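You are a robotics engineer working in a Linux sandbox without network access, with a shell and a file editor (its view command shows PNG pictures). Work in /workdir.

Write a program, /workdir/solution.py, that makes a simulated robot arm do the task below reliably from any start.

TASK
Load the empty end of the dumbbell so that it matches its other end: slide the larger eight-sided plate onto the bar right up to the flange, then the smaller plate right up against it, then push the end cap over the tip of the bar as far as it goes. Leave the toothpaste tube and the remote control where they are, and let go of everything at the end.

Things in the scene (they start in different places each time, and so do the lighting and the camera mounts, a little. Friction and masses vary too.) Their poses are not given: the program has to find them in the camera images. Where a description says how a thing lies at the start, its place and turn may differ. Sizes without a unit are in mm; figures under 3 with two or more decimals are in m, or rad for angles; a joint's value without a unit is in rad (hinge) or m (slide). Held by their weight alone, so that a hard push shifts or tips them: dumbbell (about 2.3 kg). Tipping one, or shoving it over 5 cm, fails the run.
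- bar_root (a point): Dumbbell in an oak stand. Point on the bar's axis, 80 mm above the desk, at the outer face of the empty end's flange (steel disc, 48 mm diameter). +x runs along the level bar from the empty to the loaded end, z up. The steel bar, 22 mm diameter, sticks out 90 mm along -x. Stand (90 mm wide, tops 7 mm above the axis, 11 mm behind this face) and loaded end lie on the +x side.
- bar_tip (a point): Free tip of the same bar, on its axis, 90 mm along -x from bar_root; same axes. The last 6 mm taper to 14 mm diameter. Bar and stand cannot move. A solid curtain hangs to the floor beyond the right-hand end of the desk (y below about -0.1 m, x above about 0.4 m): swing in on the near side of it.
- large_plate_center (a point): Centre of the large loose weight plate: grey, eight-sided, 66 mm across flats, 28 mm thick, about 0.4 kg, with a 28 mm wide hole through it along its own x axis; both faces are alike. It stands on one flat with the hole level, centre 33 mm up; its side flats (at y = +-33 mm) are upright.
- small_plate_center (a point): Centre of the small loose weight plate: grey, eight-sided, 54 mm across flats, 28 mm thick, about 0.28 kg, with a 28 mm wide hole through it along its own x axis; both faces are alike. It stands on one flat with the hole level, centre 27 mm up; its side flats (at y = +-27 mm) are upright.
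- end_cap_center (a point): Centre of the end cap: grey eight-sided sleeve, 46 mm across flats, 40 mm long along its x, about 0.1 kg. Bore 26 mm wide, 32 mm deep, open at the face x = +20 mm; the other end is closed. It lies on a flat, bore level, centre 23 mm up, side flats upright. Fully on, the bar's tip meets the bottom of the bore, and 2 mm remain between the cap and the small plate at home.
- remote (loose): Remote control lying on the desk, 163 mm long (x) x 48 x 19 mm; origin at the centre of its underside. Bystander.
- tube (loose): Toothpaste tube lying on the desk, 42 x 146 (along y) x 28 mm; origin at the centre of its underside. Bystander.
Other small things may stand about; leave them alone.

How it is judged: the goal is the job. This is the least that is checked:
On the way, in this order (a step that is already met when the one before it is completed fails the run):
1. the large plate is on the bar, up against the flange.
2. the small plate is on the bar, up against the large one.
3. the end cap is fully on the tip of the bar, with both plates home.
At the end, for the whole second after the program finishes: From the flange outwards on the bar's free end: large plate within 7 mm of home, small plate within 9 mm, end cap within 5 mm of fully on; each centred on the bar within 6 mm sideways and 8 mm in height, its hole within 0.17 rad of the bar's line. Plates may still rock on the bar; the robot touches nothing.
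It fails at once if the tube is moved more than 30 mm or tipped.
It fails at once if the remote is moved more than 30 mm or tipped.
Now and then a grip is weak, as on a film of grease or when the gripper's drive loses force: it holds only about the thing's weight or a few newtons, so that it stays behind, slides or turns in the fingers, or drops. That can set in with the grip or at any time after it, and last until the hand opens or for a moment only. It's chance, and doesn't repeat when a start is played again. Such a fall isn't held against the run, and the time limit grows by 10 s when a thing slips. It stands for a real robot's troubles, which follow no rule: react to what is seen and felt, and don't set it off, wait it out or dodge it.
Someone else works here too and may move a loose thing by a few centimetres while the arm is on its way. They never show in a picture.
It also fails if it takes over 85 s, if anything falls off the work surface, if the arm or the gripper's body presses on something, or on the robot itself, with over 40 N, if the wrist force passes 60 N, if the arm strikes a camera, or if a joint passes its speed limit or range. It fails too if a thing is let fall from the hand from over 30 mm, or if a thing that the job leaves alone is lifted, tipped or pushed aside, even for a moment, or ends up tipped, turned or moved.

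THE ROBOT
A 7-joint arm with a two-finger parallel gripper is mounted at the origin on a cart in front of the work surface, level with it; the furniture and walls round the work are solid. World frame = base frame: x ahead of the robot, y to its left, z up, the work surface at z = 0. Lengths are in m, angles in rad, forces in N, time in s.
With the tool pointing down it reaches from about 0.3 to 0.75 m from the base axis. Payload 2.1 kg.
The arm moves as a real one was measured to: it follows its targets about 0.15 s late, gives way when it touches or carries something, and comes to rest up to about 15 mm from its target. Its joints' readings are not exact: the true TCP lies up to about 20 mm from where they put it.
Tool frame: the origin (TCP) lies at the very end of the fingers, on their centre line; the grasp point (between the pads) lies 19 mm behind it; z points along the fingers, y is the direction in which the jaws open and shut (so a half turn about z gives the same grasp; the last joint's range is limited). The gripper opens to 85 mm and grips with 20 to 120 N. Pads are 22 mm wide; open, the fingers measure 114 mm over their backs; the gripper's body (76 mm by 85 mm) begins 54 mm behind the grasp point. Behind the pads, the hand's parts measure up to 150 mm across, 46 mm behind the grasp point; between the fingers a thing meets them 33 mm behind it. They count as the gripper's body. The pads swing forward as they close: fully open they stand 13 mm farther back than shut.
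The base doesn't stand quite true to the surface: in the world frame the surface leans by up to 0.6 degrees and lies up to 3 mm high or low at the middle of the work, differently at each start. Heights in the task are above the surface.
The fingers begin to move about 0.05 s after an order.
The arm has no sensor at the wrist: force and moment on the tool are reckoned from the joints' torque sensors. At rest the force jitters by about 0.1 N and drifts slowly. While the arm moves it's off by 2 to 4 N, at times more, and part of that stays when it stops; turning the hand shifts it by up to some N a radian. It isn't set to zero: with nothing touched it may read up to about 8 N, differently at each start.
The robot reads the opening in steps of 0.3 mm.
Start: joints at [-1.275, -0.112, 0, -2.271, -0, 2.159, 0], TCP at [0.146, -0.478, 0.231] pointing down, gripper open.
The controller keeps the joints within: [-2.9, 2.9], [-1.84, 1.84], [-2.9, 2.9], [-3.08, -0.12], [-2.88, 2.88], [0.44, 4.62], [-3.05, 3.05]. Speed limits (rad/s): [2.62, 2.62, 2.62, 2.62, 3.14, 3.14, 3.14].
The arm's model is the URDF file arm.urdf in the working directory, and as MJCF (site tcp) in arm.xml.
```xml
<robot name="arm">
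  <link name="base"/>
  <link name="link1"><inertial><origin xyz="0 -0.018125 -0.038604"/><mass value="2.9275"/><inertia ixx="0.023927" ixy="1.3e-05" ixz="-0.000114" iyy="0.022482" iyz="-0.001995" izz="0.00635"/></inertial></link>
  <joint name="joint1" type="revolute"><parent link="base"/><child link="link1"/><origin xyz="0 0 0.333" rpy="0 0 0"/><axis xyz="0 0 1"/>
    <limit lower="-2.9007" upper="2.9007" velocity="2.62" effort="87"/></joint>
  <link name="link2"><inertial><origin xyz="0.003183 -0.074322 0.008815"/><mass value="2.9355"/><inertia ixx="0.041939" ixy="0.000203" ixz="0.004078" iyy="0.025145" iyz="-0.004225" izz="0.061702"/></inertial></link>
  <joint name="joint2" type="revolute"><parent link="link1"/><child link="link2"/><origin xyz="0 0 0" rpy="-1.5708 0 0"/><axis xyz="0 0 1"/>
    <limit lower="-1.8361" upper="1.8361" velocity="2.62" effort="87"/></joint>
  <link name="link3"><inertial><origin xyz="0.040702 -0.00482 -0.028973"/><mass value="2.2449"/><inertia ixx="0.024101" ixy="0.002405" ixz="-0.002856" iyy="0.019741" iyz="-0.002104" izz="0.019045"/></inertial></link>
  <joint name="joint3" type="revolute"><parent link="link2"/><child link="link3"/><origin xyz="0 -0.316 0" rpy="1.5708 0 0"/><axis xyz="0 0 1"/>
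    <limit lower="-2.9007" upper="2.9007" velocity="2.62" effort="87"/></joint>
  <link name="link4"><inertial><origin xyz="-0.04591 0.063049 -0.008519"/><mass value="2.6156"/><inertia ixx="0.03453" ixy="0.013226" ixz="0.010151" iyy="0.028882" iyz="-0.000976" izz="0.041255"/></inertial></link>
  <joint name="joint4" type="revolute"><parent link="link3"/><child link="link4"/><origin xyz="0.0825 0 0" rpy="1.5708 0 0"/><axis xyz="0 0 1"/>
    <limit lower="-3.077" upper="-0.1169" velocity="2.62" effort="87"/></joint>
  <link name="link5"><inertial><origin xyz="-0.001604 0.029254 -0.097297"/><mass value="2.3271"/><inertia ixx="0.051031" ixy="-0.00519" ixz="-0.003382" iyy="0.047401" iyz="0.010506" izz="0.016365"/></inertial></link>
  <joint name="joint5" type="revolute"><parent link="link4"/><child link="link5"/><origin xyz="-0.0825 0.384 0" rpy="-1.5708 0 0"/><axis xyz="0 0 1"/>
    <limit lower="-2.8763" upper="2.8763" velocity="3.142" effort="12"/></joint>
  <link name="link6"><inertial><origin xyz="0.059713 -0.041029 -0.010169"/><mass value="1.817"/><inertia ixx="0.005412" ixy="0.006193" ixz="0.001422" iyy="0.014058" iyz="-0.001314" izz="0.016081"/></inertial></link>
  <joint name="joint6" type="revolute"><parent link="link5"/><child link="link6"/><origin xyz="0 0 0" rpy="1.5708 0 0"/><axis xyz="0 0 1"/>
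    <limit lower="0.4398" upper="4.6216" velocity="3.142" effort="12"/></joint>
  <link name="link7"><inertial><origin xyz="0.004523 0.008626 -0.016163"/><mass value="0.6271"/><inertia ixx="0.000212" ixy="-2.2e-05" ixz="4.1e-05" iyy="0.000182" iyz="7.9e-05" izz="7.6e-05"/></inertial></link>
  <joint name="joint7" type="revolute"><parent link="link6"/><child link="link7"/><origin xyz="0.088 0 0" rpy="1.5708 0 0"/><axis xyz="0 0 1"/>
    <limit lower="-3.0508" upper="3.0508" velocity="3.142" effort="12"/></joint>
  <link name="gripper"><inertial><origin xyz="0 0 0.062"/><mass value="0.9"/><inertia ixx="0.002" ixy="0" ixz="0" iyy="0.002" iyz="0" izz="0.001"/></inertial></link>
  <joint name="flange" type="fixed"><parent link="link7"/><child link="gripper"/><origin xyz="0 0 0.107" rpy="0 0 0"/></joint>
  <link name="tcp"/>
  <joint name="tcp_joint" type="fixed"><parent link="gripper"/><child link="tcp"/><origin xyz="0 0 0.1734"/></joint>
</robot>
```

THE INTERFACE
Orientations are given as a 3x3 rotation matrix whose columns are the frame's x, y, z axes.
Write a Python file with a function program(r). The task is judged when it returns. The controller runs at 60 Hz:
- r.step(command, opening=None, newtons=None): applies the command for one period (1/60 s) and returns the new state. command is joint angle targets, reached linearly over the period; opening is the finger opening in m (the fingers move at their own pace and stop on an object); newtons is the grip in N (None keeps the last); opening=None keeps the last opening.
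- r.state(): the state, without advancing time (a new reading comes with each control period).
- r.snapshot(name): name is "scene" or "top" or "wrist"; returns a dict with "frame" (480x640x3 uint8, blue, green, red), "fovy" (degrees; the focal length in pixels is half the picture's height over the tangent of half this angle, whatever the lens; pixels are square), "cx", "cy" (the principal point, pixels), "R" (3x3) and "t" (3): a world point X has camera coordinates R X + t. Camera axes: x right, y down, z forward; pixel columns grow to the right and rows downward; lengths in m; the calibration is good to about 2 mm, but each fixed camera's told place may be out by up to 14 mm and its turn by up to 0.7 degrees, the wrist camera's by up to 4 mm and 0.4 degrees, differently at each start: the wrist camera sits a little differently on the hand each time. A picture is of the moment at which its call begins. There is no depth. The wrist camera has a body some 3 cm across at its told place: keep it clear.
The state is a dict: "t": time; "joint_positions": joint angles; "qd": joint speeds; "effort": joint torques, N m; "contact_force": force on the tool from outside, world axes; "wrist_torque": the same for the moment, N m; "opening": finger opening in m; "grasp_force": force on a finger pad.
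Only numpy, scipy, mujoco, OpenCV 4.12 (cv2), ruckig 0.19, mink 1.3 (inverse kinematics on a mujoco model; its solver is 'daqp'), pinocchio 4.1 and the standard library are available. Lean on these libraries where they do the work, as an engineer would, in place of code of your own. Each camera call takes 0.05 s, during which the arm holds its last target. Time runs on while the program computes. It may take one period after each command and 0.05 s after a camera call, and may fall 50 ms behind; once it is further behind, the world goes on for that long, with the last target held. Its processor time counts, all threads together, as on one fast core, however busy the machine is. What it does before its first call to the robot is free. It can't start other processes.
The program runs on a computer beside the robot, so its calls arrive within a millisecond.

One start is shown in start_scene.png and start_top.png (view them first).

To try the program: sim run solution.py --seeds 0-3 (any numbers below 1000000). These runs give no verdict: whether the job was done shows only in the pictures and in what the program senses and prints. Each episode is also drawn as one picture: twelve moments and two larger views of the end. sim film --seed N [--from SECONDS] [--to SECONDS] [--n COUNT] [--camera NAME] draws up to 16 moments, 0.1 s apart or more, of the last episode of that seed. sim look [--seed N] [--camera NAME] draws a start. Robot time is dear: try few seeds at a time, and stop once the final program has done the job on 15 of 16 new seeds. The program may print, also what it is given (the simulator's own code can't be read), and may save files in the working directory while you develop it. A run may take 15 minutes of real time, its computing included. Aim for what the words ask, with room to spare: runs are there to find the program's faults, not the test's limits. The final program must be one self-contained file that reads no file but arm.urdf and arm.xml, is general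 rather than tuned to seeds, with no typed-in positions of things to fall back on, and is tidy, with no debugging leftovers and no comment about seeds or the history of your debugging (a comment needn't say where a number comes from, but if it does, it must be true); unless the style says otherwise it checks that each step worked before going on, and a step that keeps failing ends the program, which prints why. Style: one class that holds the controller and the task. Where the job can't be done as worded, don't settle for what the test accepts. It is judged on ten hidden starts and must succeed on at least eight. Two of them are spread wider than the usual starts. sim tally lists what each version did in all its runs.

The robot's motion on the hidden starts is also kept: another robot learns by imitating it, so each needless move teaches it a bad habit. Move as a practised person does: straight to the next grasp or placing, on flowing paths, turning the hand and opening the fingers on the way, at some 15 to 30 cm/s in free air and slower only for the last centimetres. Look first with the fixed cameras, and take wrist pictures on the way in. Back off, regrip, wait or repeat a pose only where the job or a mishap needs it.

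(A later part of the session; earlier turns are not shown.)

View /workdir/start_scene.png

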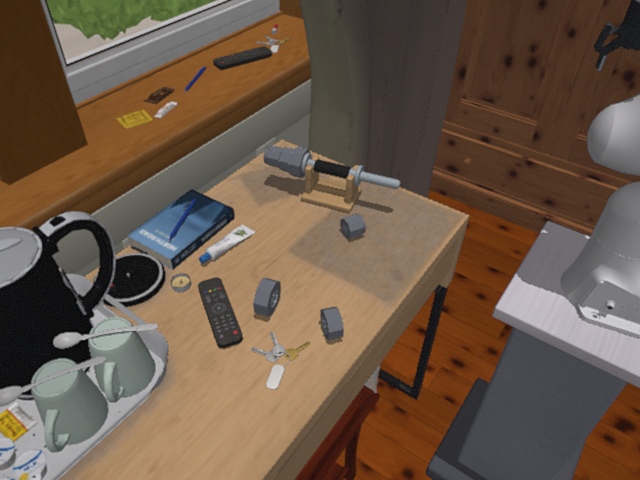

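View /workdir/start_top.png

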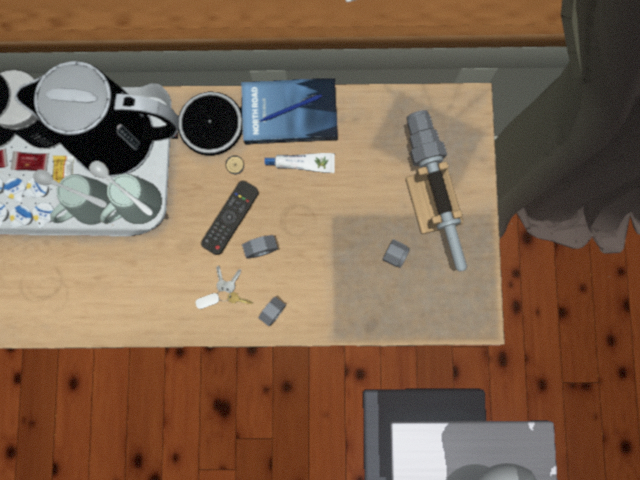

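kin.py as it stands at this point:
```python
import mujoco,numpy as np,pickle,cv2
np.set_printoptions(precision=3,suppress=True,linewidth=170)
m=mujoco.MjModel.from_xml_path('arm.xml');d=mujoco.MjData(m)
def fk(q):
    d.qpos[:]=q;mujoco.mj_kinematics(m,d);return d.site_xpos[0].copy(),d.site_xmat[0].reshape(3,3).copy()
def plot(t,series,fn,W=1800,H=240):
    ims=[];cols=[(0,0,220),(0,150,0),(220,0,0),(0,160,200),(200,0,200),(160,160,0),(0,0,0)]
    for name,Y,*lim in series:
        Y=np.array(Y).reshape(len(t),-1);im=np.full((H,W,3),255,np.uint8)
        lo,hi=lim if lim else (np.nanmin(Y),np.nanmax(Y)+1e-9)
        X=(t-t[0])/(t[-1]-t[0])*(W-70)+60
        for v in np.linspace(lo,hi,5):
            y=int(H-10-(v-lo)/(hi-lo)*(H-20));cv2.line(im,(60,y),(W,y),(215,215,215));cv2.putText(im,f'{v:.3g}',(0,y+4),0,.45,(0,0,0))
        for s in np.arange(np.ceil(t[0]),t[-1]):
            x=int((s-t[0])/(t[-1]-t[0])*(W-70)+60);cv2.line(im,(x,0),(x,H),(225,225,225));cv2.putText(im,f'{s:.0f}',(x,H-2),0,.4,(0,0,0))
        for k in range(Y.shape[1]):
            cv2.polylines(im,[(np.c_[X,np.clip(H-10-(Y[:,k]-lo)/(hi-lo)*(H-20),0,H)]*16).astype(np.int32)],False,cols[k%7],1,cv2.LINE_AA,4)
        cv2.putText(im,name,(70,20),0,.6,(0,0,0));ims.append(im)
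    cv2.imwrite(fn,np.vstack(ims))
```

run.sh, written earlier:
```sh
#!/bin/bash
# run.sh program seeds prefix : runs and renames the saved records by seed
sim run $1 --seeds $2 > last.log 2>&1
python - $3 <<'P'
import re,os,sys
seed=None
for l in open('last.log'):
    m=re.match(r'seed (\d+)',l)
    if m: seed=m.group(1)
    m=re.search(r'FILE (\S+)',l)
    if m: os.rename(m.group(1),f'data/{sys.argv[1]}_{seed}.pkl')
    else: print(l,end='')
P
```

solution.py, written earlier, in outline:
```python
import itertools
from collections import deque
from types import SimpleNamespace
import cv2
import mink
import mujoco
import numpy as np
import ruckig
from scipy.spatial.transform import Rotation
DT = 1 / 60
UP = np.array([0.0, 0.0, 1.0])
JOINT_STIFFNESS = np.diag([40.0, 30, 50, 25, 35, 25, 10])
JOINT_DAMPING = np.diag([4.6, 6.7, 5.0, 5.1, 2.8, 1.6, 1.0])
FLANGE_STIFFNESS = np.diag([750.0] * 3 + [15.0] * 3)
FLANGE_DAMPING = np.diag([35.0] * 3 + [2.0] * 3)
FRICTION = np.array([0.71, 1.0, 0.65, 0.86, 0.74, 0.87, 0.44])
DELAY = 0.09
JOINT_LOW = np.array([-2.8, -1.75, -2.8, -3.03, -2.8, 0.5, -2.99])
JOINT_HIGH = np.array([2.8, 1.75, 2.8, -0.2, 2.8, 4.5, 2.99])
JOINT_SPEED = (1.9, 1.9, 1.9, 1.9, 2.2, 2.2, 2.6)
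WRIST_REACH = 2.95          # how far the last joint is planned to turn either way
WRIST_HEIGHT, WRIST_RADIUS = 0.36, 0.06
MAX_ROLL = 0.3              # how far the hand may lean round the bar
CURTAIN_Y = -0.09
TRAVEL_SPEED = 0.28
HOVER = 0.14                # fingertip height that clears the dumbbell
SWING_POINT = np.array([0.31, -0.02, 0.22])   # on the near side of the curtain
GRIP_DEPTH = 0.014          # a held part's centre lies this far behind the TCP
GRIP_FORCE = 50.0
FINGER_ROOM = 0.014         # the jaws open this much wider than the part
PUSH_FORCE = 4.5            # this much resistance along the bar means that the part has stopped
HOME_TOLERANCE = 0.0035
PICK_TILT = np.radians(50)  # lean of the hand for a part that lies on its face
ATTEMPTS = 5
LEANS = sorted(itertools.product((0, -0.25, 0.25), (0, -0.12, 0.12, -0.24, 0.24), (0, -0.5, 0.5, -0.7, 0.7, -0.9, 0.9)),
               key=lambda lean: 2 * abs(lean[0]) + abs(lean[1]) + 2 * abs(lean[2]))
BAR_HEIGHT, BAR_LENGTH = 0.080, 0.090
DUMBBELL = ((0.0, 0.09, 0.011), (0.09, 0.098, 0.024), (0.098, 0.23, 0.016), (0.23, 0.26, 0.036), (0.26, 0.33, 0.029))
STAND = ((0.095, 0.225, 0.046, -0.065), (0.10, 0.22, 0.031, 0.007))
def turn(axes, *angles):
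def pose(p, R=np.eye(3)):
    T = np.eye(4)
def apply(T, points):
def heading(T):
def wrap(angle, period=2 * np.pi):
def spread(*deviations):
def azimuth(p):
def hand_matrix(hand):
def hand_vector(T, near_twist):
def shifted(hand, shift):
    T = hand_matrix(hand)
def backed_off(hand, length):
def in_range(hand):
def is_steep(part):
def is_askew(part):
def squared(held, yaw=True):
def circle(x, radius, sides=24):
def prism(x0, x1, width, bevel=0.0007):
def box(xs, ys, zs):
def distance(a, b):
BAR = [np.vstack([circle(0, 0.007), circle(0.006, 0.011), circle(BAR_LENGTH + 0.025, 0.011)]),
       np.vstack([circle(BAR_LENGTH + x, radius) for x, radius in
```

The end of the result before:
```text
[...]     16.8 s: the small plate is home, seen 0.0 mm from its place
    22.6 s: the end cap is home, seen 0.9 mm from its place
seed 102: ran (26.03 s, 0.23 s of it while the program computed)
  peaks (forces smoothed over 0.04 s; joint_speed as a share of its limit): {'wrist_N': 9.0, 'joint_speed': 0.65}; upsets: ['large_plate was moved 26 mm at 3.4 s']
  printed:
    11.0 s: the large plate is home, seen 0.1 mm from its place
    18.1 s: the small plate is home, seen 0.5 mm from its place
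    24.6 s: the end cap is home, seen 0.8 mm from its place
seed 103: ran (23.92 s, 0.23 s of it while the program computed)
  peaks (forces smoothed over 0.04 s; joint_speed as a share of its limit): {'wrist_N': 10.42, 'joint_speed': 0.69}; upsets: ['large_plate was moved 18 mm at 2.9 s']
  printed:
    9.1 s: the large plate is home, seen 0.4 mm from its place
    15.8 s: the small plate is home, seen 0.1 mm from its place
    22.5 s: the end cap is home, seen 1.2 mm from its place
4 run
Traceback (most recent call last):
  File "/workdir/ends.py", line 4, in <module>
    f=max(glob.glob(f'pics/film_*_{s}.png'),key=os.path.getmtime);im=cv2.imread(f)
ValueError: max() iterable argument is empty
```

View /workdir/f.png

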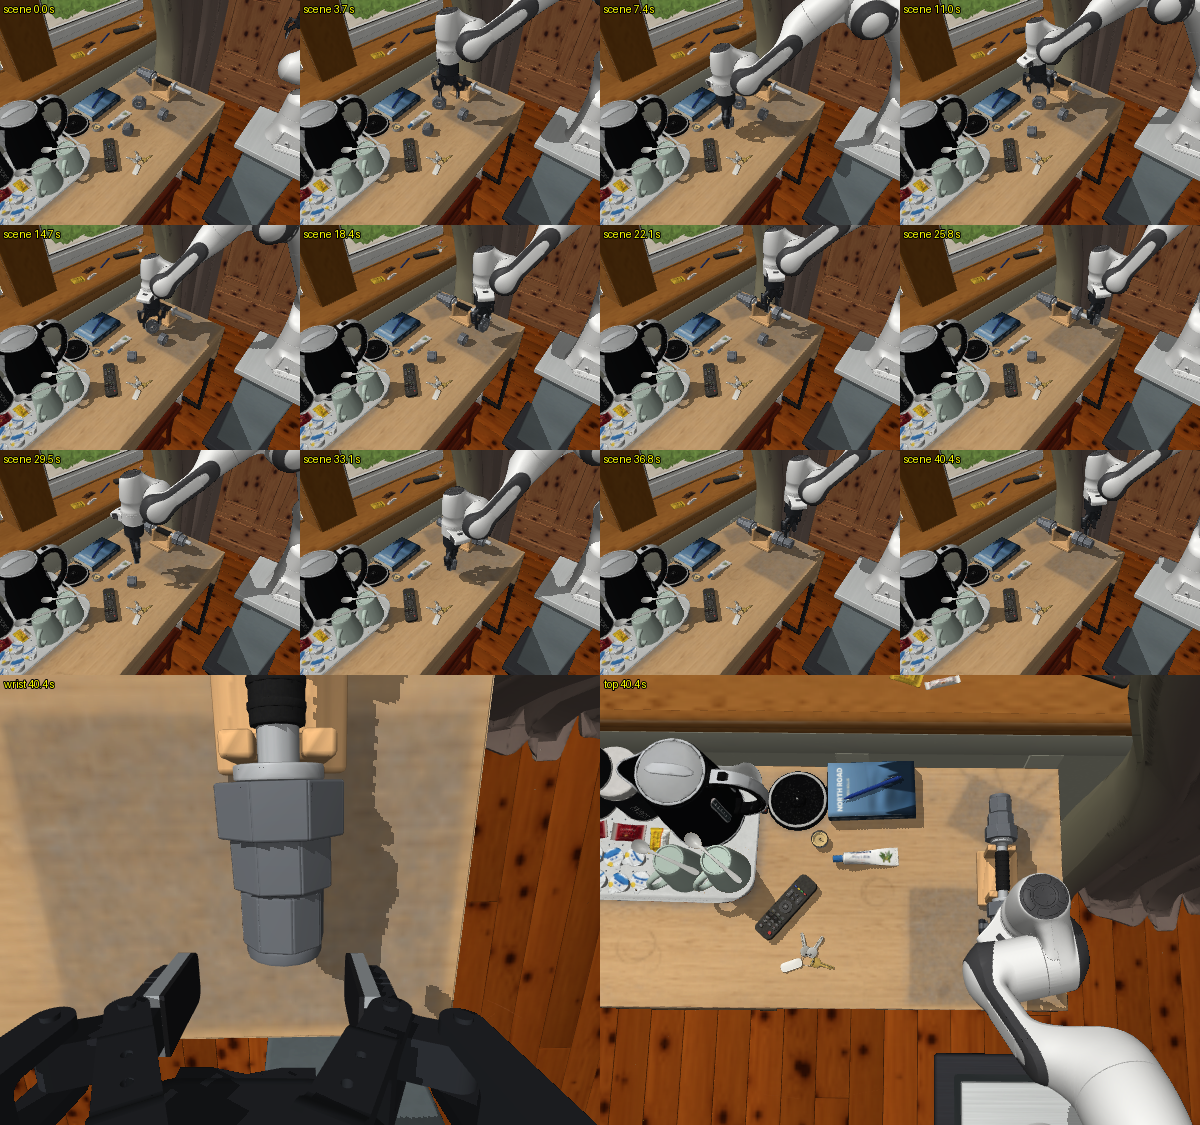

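```bash
cd /workdir && ls -t pics | head -6; ls *.py; grep -l "snapshot" *.py | head -20; sim look --seed 100 --camera top
```

```text
film_62_103.png
film_62_102.png
film_62_101.png
film_58_23.png
film_58_18.png
film_58_15.png
dev.py
devtail.py
ed.py
ends.py
grab.py
inj.py
inj2.py
kin.py
probe.py
show.py
solution.py
surro.py
t1.py
t10.py
t11.py
t12.py
t13.py
t14.py
t2.py
t20.py
t21.py
t22.py
t23.py
t24.py
t3.py
t4.py
t5.py
t6.py
t7.py
t8.py
t9.py
v4.py
v5.py
vis.py
dev.py
devtail.py
grab.py
probe.py
solution.py
v4.py
v5.py
picture: /workdir/pics/look_16.png
```

```bash
cd /workdir && cat grab.py; ./run.sh grab.py 100 s | grep -v drawn; ls data/s_100*
```

View /workdir/pics/look_16.png

```text
import pickle,time,numpy as np,os
def program(r):
    d={n:r.snapshot(n) for n in ("scene","top","wrist")}
    d['state']=r.state()
    fn=f'data/tmp_{os.urandom(4).hex()}.pkl'
    pickle.dump(d,open(fn,'wb'))
    print("FILE",fn)
seed 100: ran (1.45 s)
  peaks (forces smoothed over 0.04 s; joint_speed as a share of its limit): {'wrist_N': 0.04, 'joint_speed': 0.0}
  printed:
1 run
data/s_100.pkl
```

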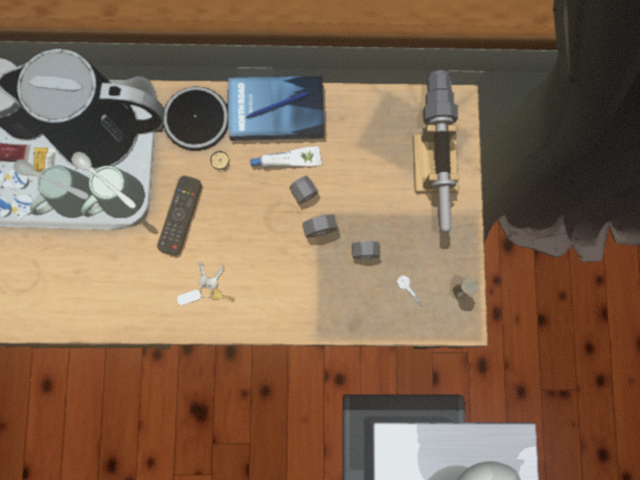

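```bash
cd /workdir && ./run.sh grab.py 24-63 s >/dev/null; cat > t25.py <<'E'
from kin import *
from solution import *
import solution,sys,glob,re
seeds=sorted(int(re.findall(r'\d+',f)[0]) for f in glob.glob('data/s_*.pkl'))
m0=solution.match_spot;tiles=[]
for s in seeds:
    d=pickle.load(open(f'data/s_{s}.pkl','rb'))
    class F:
        def state(x): return d['state']
        def snapshot(x,n): return d[n]
    rec=[];fits=[]
    def m1(v,p,*a):
        r=m0(v,p,*a);rec.append((p.name,r[0],r[1]));return r
    solution.match_spot=m1
    L=DumbbellLoader(F());msg=''
    try: L.survey()
    except RuntimeError as e: msg=str(e)
    v=make_view(d['top']);im=d['top']['frame'].copy();b=v.image.sum(2)
    sc=[]
    for p in L.parts:
        if p.T is None: continue
        mine=[r[1] for r in rec if r[0]==p.name and np.linalg.norm(r[2][:2,3]-p.T[:2,3])<.01];oth=[r[1] for r in rec if r[0]==p.name and np.linalg.norm(r[2][:2,3]-p.T[:2,3])>=.01]
        sc.append(f"{max(mine):.2f}/{max(oth+[0]):.2f}")
    wood=np.median(v.warmth[240:330,20:160]);
    print(s,'black',int(np.percentile(b,1)),'wood',int(np.median(b[240:330,20:160])),round(float(wood),2),'bar',getattr(solution,'DBG',''),sc,'ev %.2f'%L.parts[2].evidence,msg)
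    im=cv2.resize(im,None,fx=2,fy=2)
    for sh,T,c in [(BAR,L.bar.T,(0,0,255))]+[(p.shape,p.T,c) for p,c in zip(L.parts,((0,255,0),(255,0,0),(0,255,255)))]:
        if T is not None:
            for q in project(v,outline(v,sh,T,24)[0]): cv2.circle(im,tuple((q*2+.5).astype(int)),2,c,-1)
    t=cv2.resize(im[100:740,380:1060],(320,300),interpolation=cv2.INTER_AREA);cv2.putText(t,str(s),(5,25),0,.8,(255,255,0),2);tiles.append(t)
tiles=tiles[24:]
while len(tiles)%7: tiles.append(tiles[0]*0)
cv2.imwrite('m2.png',np.vstack([np.hstack(tiles[i:i+7]) for i in range(0,len(tiles),7)]))
E
python t25.py
```

View /workdir/m2.png

```text
0 black 29 wood 498 0.2 bar  ['1.90/1.43', '1.83/1.61', '1.79/1.29'] ev 0.06 
1 black 24 wood 499 0.23 bar  ['1.87/1.35', '1.86/1.57', '1.90/1.20'] ev 0.09 
2 black 23 wood 533 0.21 bar  ['1.85/1.19', '1.90/1.57', '1.85/1.12'] ev 0.07 
3 black 28 wood 507 0.2 bar  ['1.84/1.38', '1.84/1.38', '1.92/1.19'] ev 0.11 
4 black 16 wood 534 0.18 bar  ['1.89/1.29', '1.87/1.55', '1.81/1.20'] ev 0.13 
5 black 16 wood 526 0.19 bar  ['1.86/1.44', '1.84/1.57', '1.69/1.02'] ev 0.15 
6 black 36 wood 478 0.18 bar  ['1.87/1.41', '1.86/1.59', '1.86/1.02'] ev 0.02 
7 black 14 wood 479 0.21 bar  ['1.86/1.27', '1.88/1.54', '1.84/1.25'] ev 0.21 
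8 black 18 wood 538 0.2 bar  ['1.87/1.37', '1.91/1.58', '1.80/1.06'] ev 0.13 
9 black 15 wood 526 0.21 bar  ['1.87/1.42', '1.88/1.50', '1.89/1.10'] ev 0.12 
10 black 81 wood 529 0.21 bar  ['1.87/1.36', '1.89/1.63', '1.83/0.99'] ev 0.04 
11 black 21 wood 484 0.21 bar  ['1.89/1.41', '1.86/1.57', '1.77/1.18'] ev 0.04 
12 black 20 wood 533 0.2 bar  ['1.77/1.29', '1.82/1.45', '1.90/1.19'] ev 0.08 
13 black 100 wood 503 0.2 bar  ['1.85/1.27', '1.88/1.54', '1.80/1.09'] ev 0.08 
14 black 29 wood 508 0.21 bar  ['1.84/1.39', '1.91/1.57', '1.89/1.17'] ev 0.09 
15 black 75 wood 534 0.18 bar  ['1.85/1.40', '1.83/1.59', '1.73/1.07'] ev 0.20 
16 black 17 wood 544 0.2 bar  ['1.89/1.44', '1.90/1.60', '1.79/1.25'] ev 0.19 
17 black 73 wood 452 0.24 bar  ['1.65/1.30', '1.81/1.60', '1.68/1.06'] ev 0.11 
18 black 23 wood 482 0.21 bar  ['1.85/1.24', '1.86/1.56', '1.88/1.17'] ev 0.06 
19 black 83 wood 488 0.21 bar  ['1.81/1.32', '1.82/1.57', '1.70/1.07'] ev 0.14 
20 black 40 wood 483 0.2 bar  ['1.88/1.29', '1.83/1.61', '1.88/1.23'] ev 0.02 
21 black 71 wood 511 0.2 bar  ['1.80/1.47', '1.88/1.54', '1.81/1.05'] ev 0.13 
22 black 19 wood 545 0.19 bar  ['1.90/1.50', '1.89/1.58', '1.89/1.01'] ev 0.06 
23 black 21 wood 455 0.22 bar  ['1.89/1.45', '1.81/1.49', '1.87/1.04'] ev 0.20 
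24 black 10 wood 493 0.15 bar  ['1.87/1.40', '1.84/1.56', '1.80/1.20'] ev 0.08 
25 black 74 wood 537 0.21 bar  ['1.81/1.29', '1.86/1.60', '1.74/1.01'] ev 0.10 
26 black 29 wood 500 0.19 bar  ['1.86/1.39', '1.75/1.56', '1.90/1.08'] ev 0.06 
27 black 18 wood 492 0.21 bar  ['1.85/1.40', '1.84/1.46', '1.94/1.12'] ev 0.08 
28 black 19 wood 521 0.19 bar  ['1.81/1.46', '1.88/1.42', '1.75/1.30'] ev 0.12 
29 black 24 wood 493 0.22 bar  ['1.88/1.30', '1.85/1.60', '1.90/1.09'] ev 0.14 
30 black 72 wood 476 0.2 bar  ['1.86/1.28', '1.86/1.53', '1.80/1.08'] ev 0.14 
31 black 18 wood 543 0.21 bar  ['1.89/1.18', '1.87/1.53', '1.85/1.28'] ev 0.21 
32 black 11 wood 484 0.15 bar  ['1.88/1.27', '1.85/1.52', '1.84/1.22'] ev 0.20 
33 black 18 wood 525 0.18 bar  ['1.83/1.49', '1.90/1.38', '1.86/1.37'] ev 0.18 
34 black 88 wood 525 0.22 bar  [] ev 0.00 the dumbbell is not to be seen
35 black 92 wood 494 0.21 bar  ['1.81/1.37', '1.84/1.47', '1.76/1.01'] ev 0.17 
36 black 25 wood 508 0.21 bar  ['1.81/1.46', '1.86/1.43', '1.72/1.04'] ev 0.14 
37 black 14 wood 483 0.21 bar  ['1.91/1.42', '1.85/1.59', '1.79/1.20'] ev 0.07 
38 black 41 wood 473 0.2 bar  ['1.84/1.27', '1.85/1.55', '1.84/1.05'] ev 0.09 
39 black 21 wood 547 0.2 bar  ['1.86/1.33', '1.86/1.56', '1.81/1.18'] ev 0.13 
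40 black 20 wood 505 0.2 bar  ['1.87/1.40', '1.85/1.57', '1.76/0.99'] ev 0.03 
41 black 65 wood 483 0.21 bar  ['1.78/1.45', '1.91/1.60', '1.83/1.10'] ev 0.03 
42 black 75 wood 501 0.19 bar  ['1.86/1.40', '1.84/1.49', '1.51/1.09'] ev 0.01 
43 black 21 wood 532 0.23 bar  ['1.87/1.44', '1.87/1.54', '1.85/1.03'] ev 0.15 
44 black 21 wood 491 0.22 bar  ['1.87/1.44', '1.89/1.53', '1.93/1.05'] ev 0.07 
45 black 21 wood 453 0.21 bar  ['1.88/1.41', '1.83/1.46', '1.90/1.17'] ev 0.09 
46 black 15 wood 494 0.21 bar  ['1.86/1.41', '1.89/1.51', '1.73/1.10'] ev 0.10 
47 black 17 wood 468 0.2 bar  ['1.84/1.26', '1.88/1.52', '1.85/1.00'] ev 0.06 
48 black 21 wood 514 0.23 bar  ['1.89/1.35', '1.86/1.57', '1.76/1.02'] ev 0.10 
49 black 68 wood 443 0.19 bar  ['1.87/1.47', '1.74/1.63', '1.84/1.11'] ev 0.13 
50 black 26 wood 508 0.21 bar  ['1.85/1.43', '1.86/1.52', '1.91/1.28'] ev 0.15 
51 black 15 wood 510 0.2 bar  ['1.88/1.42', '1.89/1.64', '1.91/1.15'] ev 0.07 
52 black 34 wood 544 0.21 bar  ['1.84/1.41', '1.88/1.56', '1.81/1.19'] ev -0.00 
53 black 22 wood 476 0.21 bar  ['1.89/1.47', '1.88/1.64', '1.90/1.27'] ev 0.12 
54 black 51 wood 519 0.2 bar  ['1.71/1.26', '1.80/1.45', '1.90/1.02'] ev 0.12 
55 black 12 wood 463 0.21 bar  ['1.85/1.45', '1.86/1.54', '1.76/1.23'] ev 0.09 
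56 black 26 wood 518 0.2 bar  ['1.86/1.38', '1.87/1.55', '1.86/1.28'] ev 0.13 
57 black 14 wood 458 0.2 bar  ['1.87/1.36', '1.86/1.57', '1.77/0.96'] ev 0.11 
58 black 90 wood 447 0.2 bar  ['1.83/1.29', '1.82/1.61', '1.82/1.03'] ev 0.07 
59 black 80 wood 533 0.2 bar  ['1.90/1.39', '1.80/1.61', '1.78/1.35'] ev 0.10 
60 black 87 wood 477 0.21 bar  ['1.81/1.41', '1.85/1.54', '1.77/1.04'] ev 0.08 
61 black 18 wood 537 0.19 bar  ['1.74/1.38', '1.88/1.45', '1.77/1.28'] ev 0.17 
62 black 14 wood 496 0.18 bar  ['1.88/1.27', '1.89/1.60', '1.91/1.14'] ev 0.06 
63 black 81 wood 454 0.21 bar  ['1.88/1.43', '1.84/1.60', '1.87/0.95'] ev 0.14 
100 black 88 wood 547 0.21 bar  [] ev 0.00 the dumbbell is not to be seen
```

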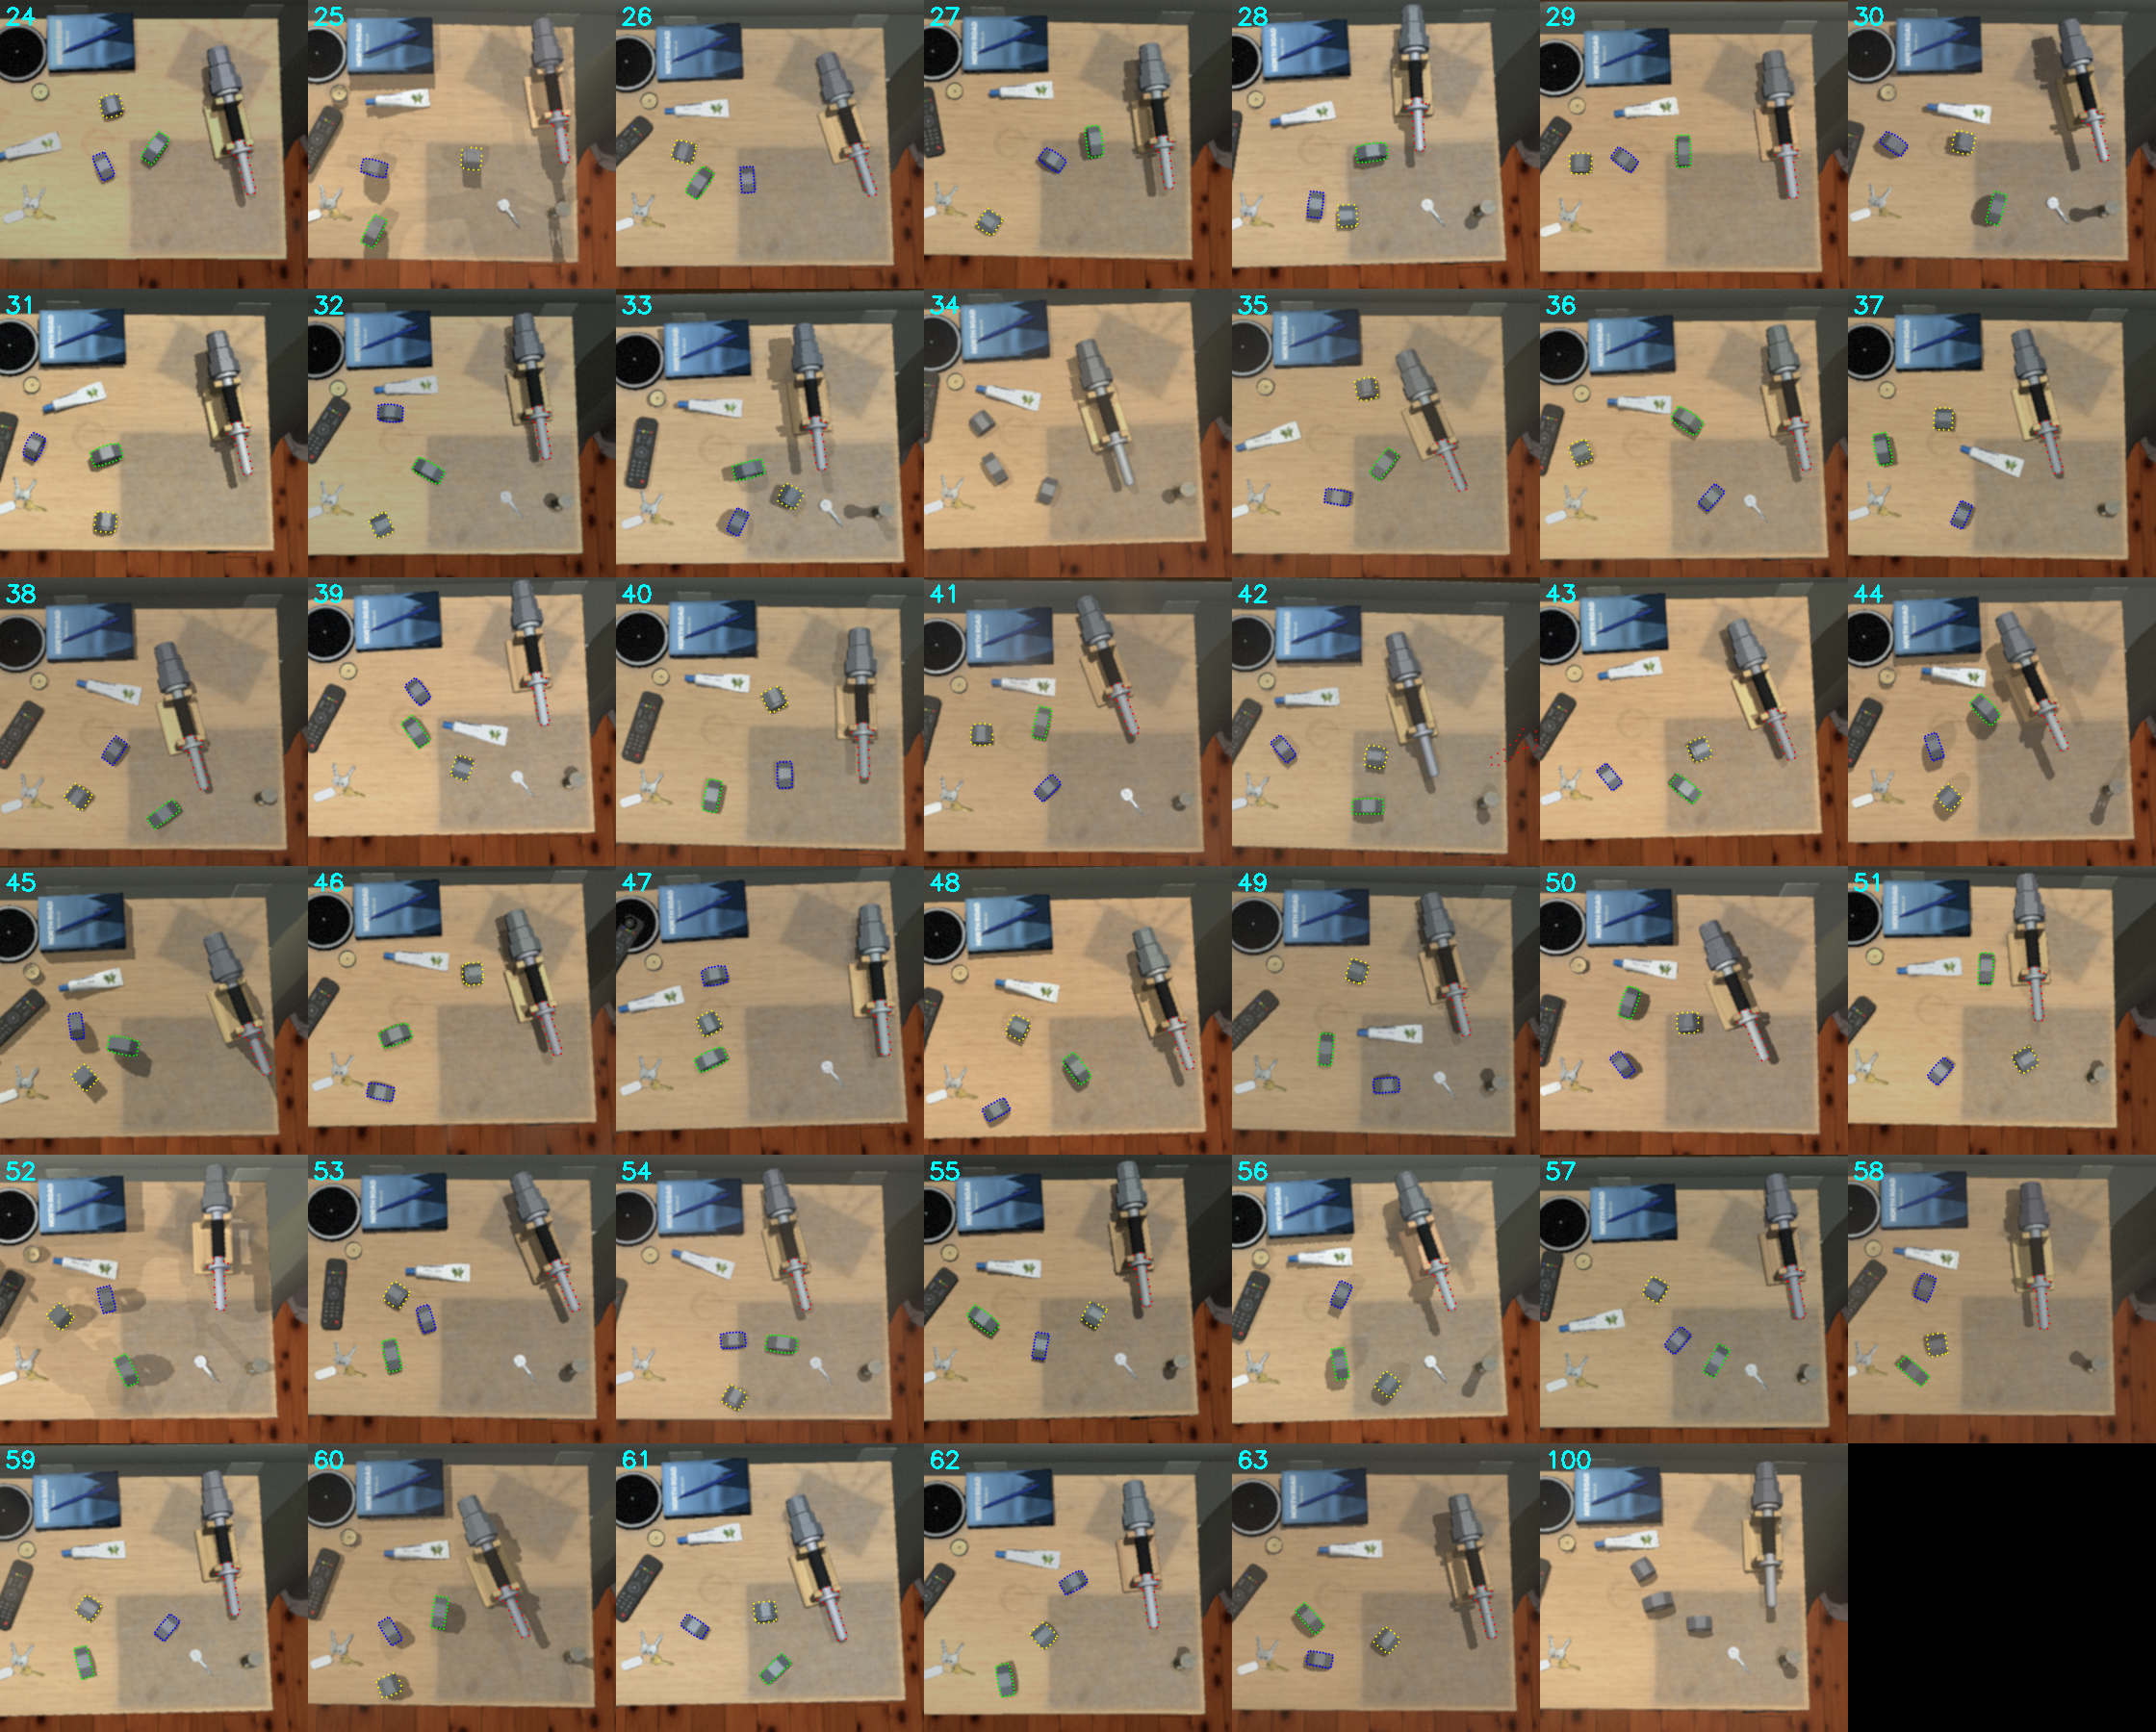

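```bash
cd /workdir && python - <<'E'
import pickle,glob,re,numpy as np,cv2
seeds=sorted(int(re.findall(r'\d+',f)[0]) for f in glob.glob('data/s_*.pkl'))
T=[]
for s in seeds:
    d=pickle.load(open(f'data/s_{s}.pkl','rb'))
    r=[np.percentile(cv2.GaussianBlur(d[n]['frame'],(3,3),.7)[::4,::4],1,axis=(0,1)).astype(int) for n in ('top','scene','wrist')]
    if max(x.sum() for x in r)>60: print(s,*r)
    if r[2].sum()>60: T.append(cv2.resize(d['wrist']['frame'],(320,240)))
if T:
    while len(T)%6: T.append(T[0]*0)
    cv2.imwrite('m2.png',np.vstack([np.hstack(T[i:i+6]) for i in range(0,len(T),6)]))
print(len(T))
E
```

```text
0 [10 10  9] [21 31 32] [ 8 28 29]
1 [9 9 8] [15 17 16] [ 9 29 31]
3 [ 9 10  9] [15 16 15] [10 32 33]
4 [7 7 6] [14 20 20] [ 9 26 28]
5 [7 7 6] [14 15 15] [11 27 27]
7 [6 6 6] [15 28 30] [ 6 20 21]
8 [7 7 7] [16 23 23] [ 9 24 26]
9 [7 7 6] [15 15 15] [ 8 26 27]
10 [21 27 28] [17 33 37] [ 7 27 30]
11 [8 8 7] [13 14 14] [ 8 27 28]
12 [7 8 7] [13 14 13] [ 9 28 28]
13 [20 34 35] [14 15 15] [11 35 36]
14 [10 10  9] [17 22 22] [ 8 26 27]
15 [18 26 29] [13 14 14] [ 8 26 26]
16 [7 7 6] [13 14 14] [ 8 26 27]
17 [17 25 28] [14 16 16] [ 8 27 28]
19 [18 29 31] [13 15 14] [10 28 29]
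20 [14 14 13] [19 20 20] [10 34 34]
21 [17 25 28] [14 15 15] [ 9 26 26]
23 [7 8 7] [16 22 22] [ 8 29 30]
25 [21 25 25] [13 14 14] [ 8 25 25]
26 [9 9 9] [15 16 16] [ 9 27 27]
27 [7 7 7] [14 16 15] [ 9 27 28]
28 [7 7 7] [15 16 16] [ 8 26 27]
30 [16 25 26] [15 17 17] [10 29 29]
31 [7 7 6] [16 34 38] [ 8 22 22]
34 [20 30 34] [16 31 32] [ 8 26 27]
35 [20 32 35] [13 14 14] [ 6 19 19]
36 [8 9 8] [13 14 14] [ 9 29 29]
37 [6 6 6] [14 25 26] [ 6 21 21]
40 [8 8 7] [14 15 15] [ 9 27 28]
41 [17 21 22] [14 15 15] [11 30 32]
42 [18 26 27] [13 15 14] [10 30 30]
43 [8 8 7] [16 35 38] [ 6 21 22]
44 [8 8 7] [14 15 15] [ 7 26 28]
45 [8 8 7] [15 16 16] [ 8 26 27]
47 [6 6 6] [14 17 16] [ 9 29 30]
49 [15 24 25] [16 26 26] [10 28 27]
50 [9 9 8] [20 36 37] [10 31 32]
51 [6 6 6] [14 24 25] [ 8 23 24]
52 [11 12 10] [14 17 17] [ 7 29 30]
53 [8 8 8] [15 17 16] [10 34 36]
54 [13 17 16] [13 14 14] [ 9 28 28]
56 [9 9 8] [14 16 16] [12 37 38]
57 [6 6 5] [13 14 14] [ 8 27 27]
58 [19 30 34] [14 16 16] [ 8 28 29]
59 [16 27 32] [13 17 17] [ 6 23 23]
60 [16 30 33] [15 24 24] [ 6 23 23]
61 [7 7 6] [15 16 15] [ 8 27 27]
63 [18 28 31] [15 17 16] [10 28 28]
100 [23 30 34] [12 13 13] [ 8 25 27]
42
```

View /workdir/m2.png

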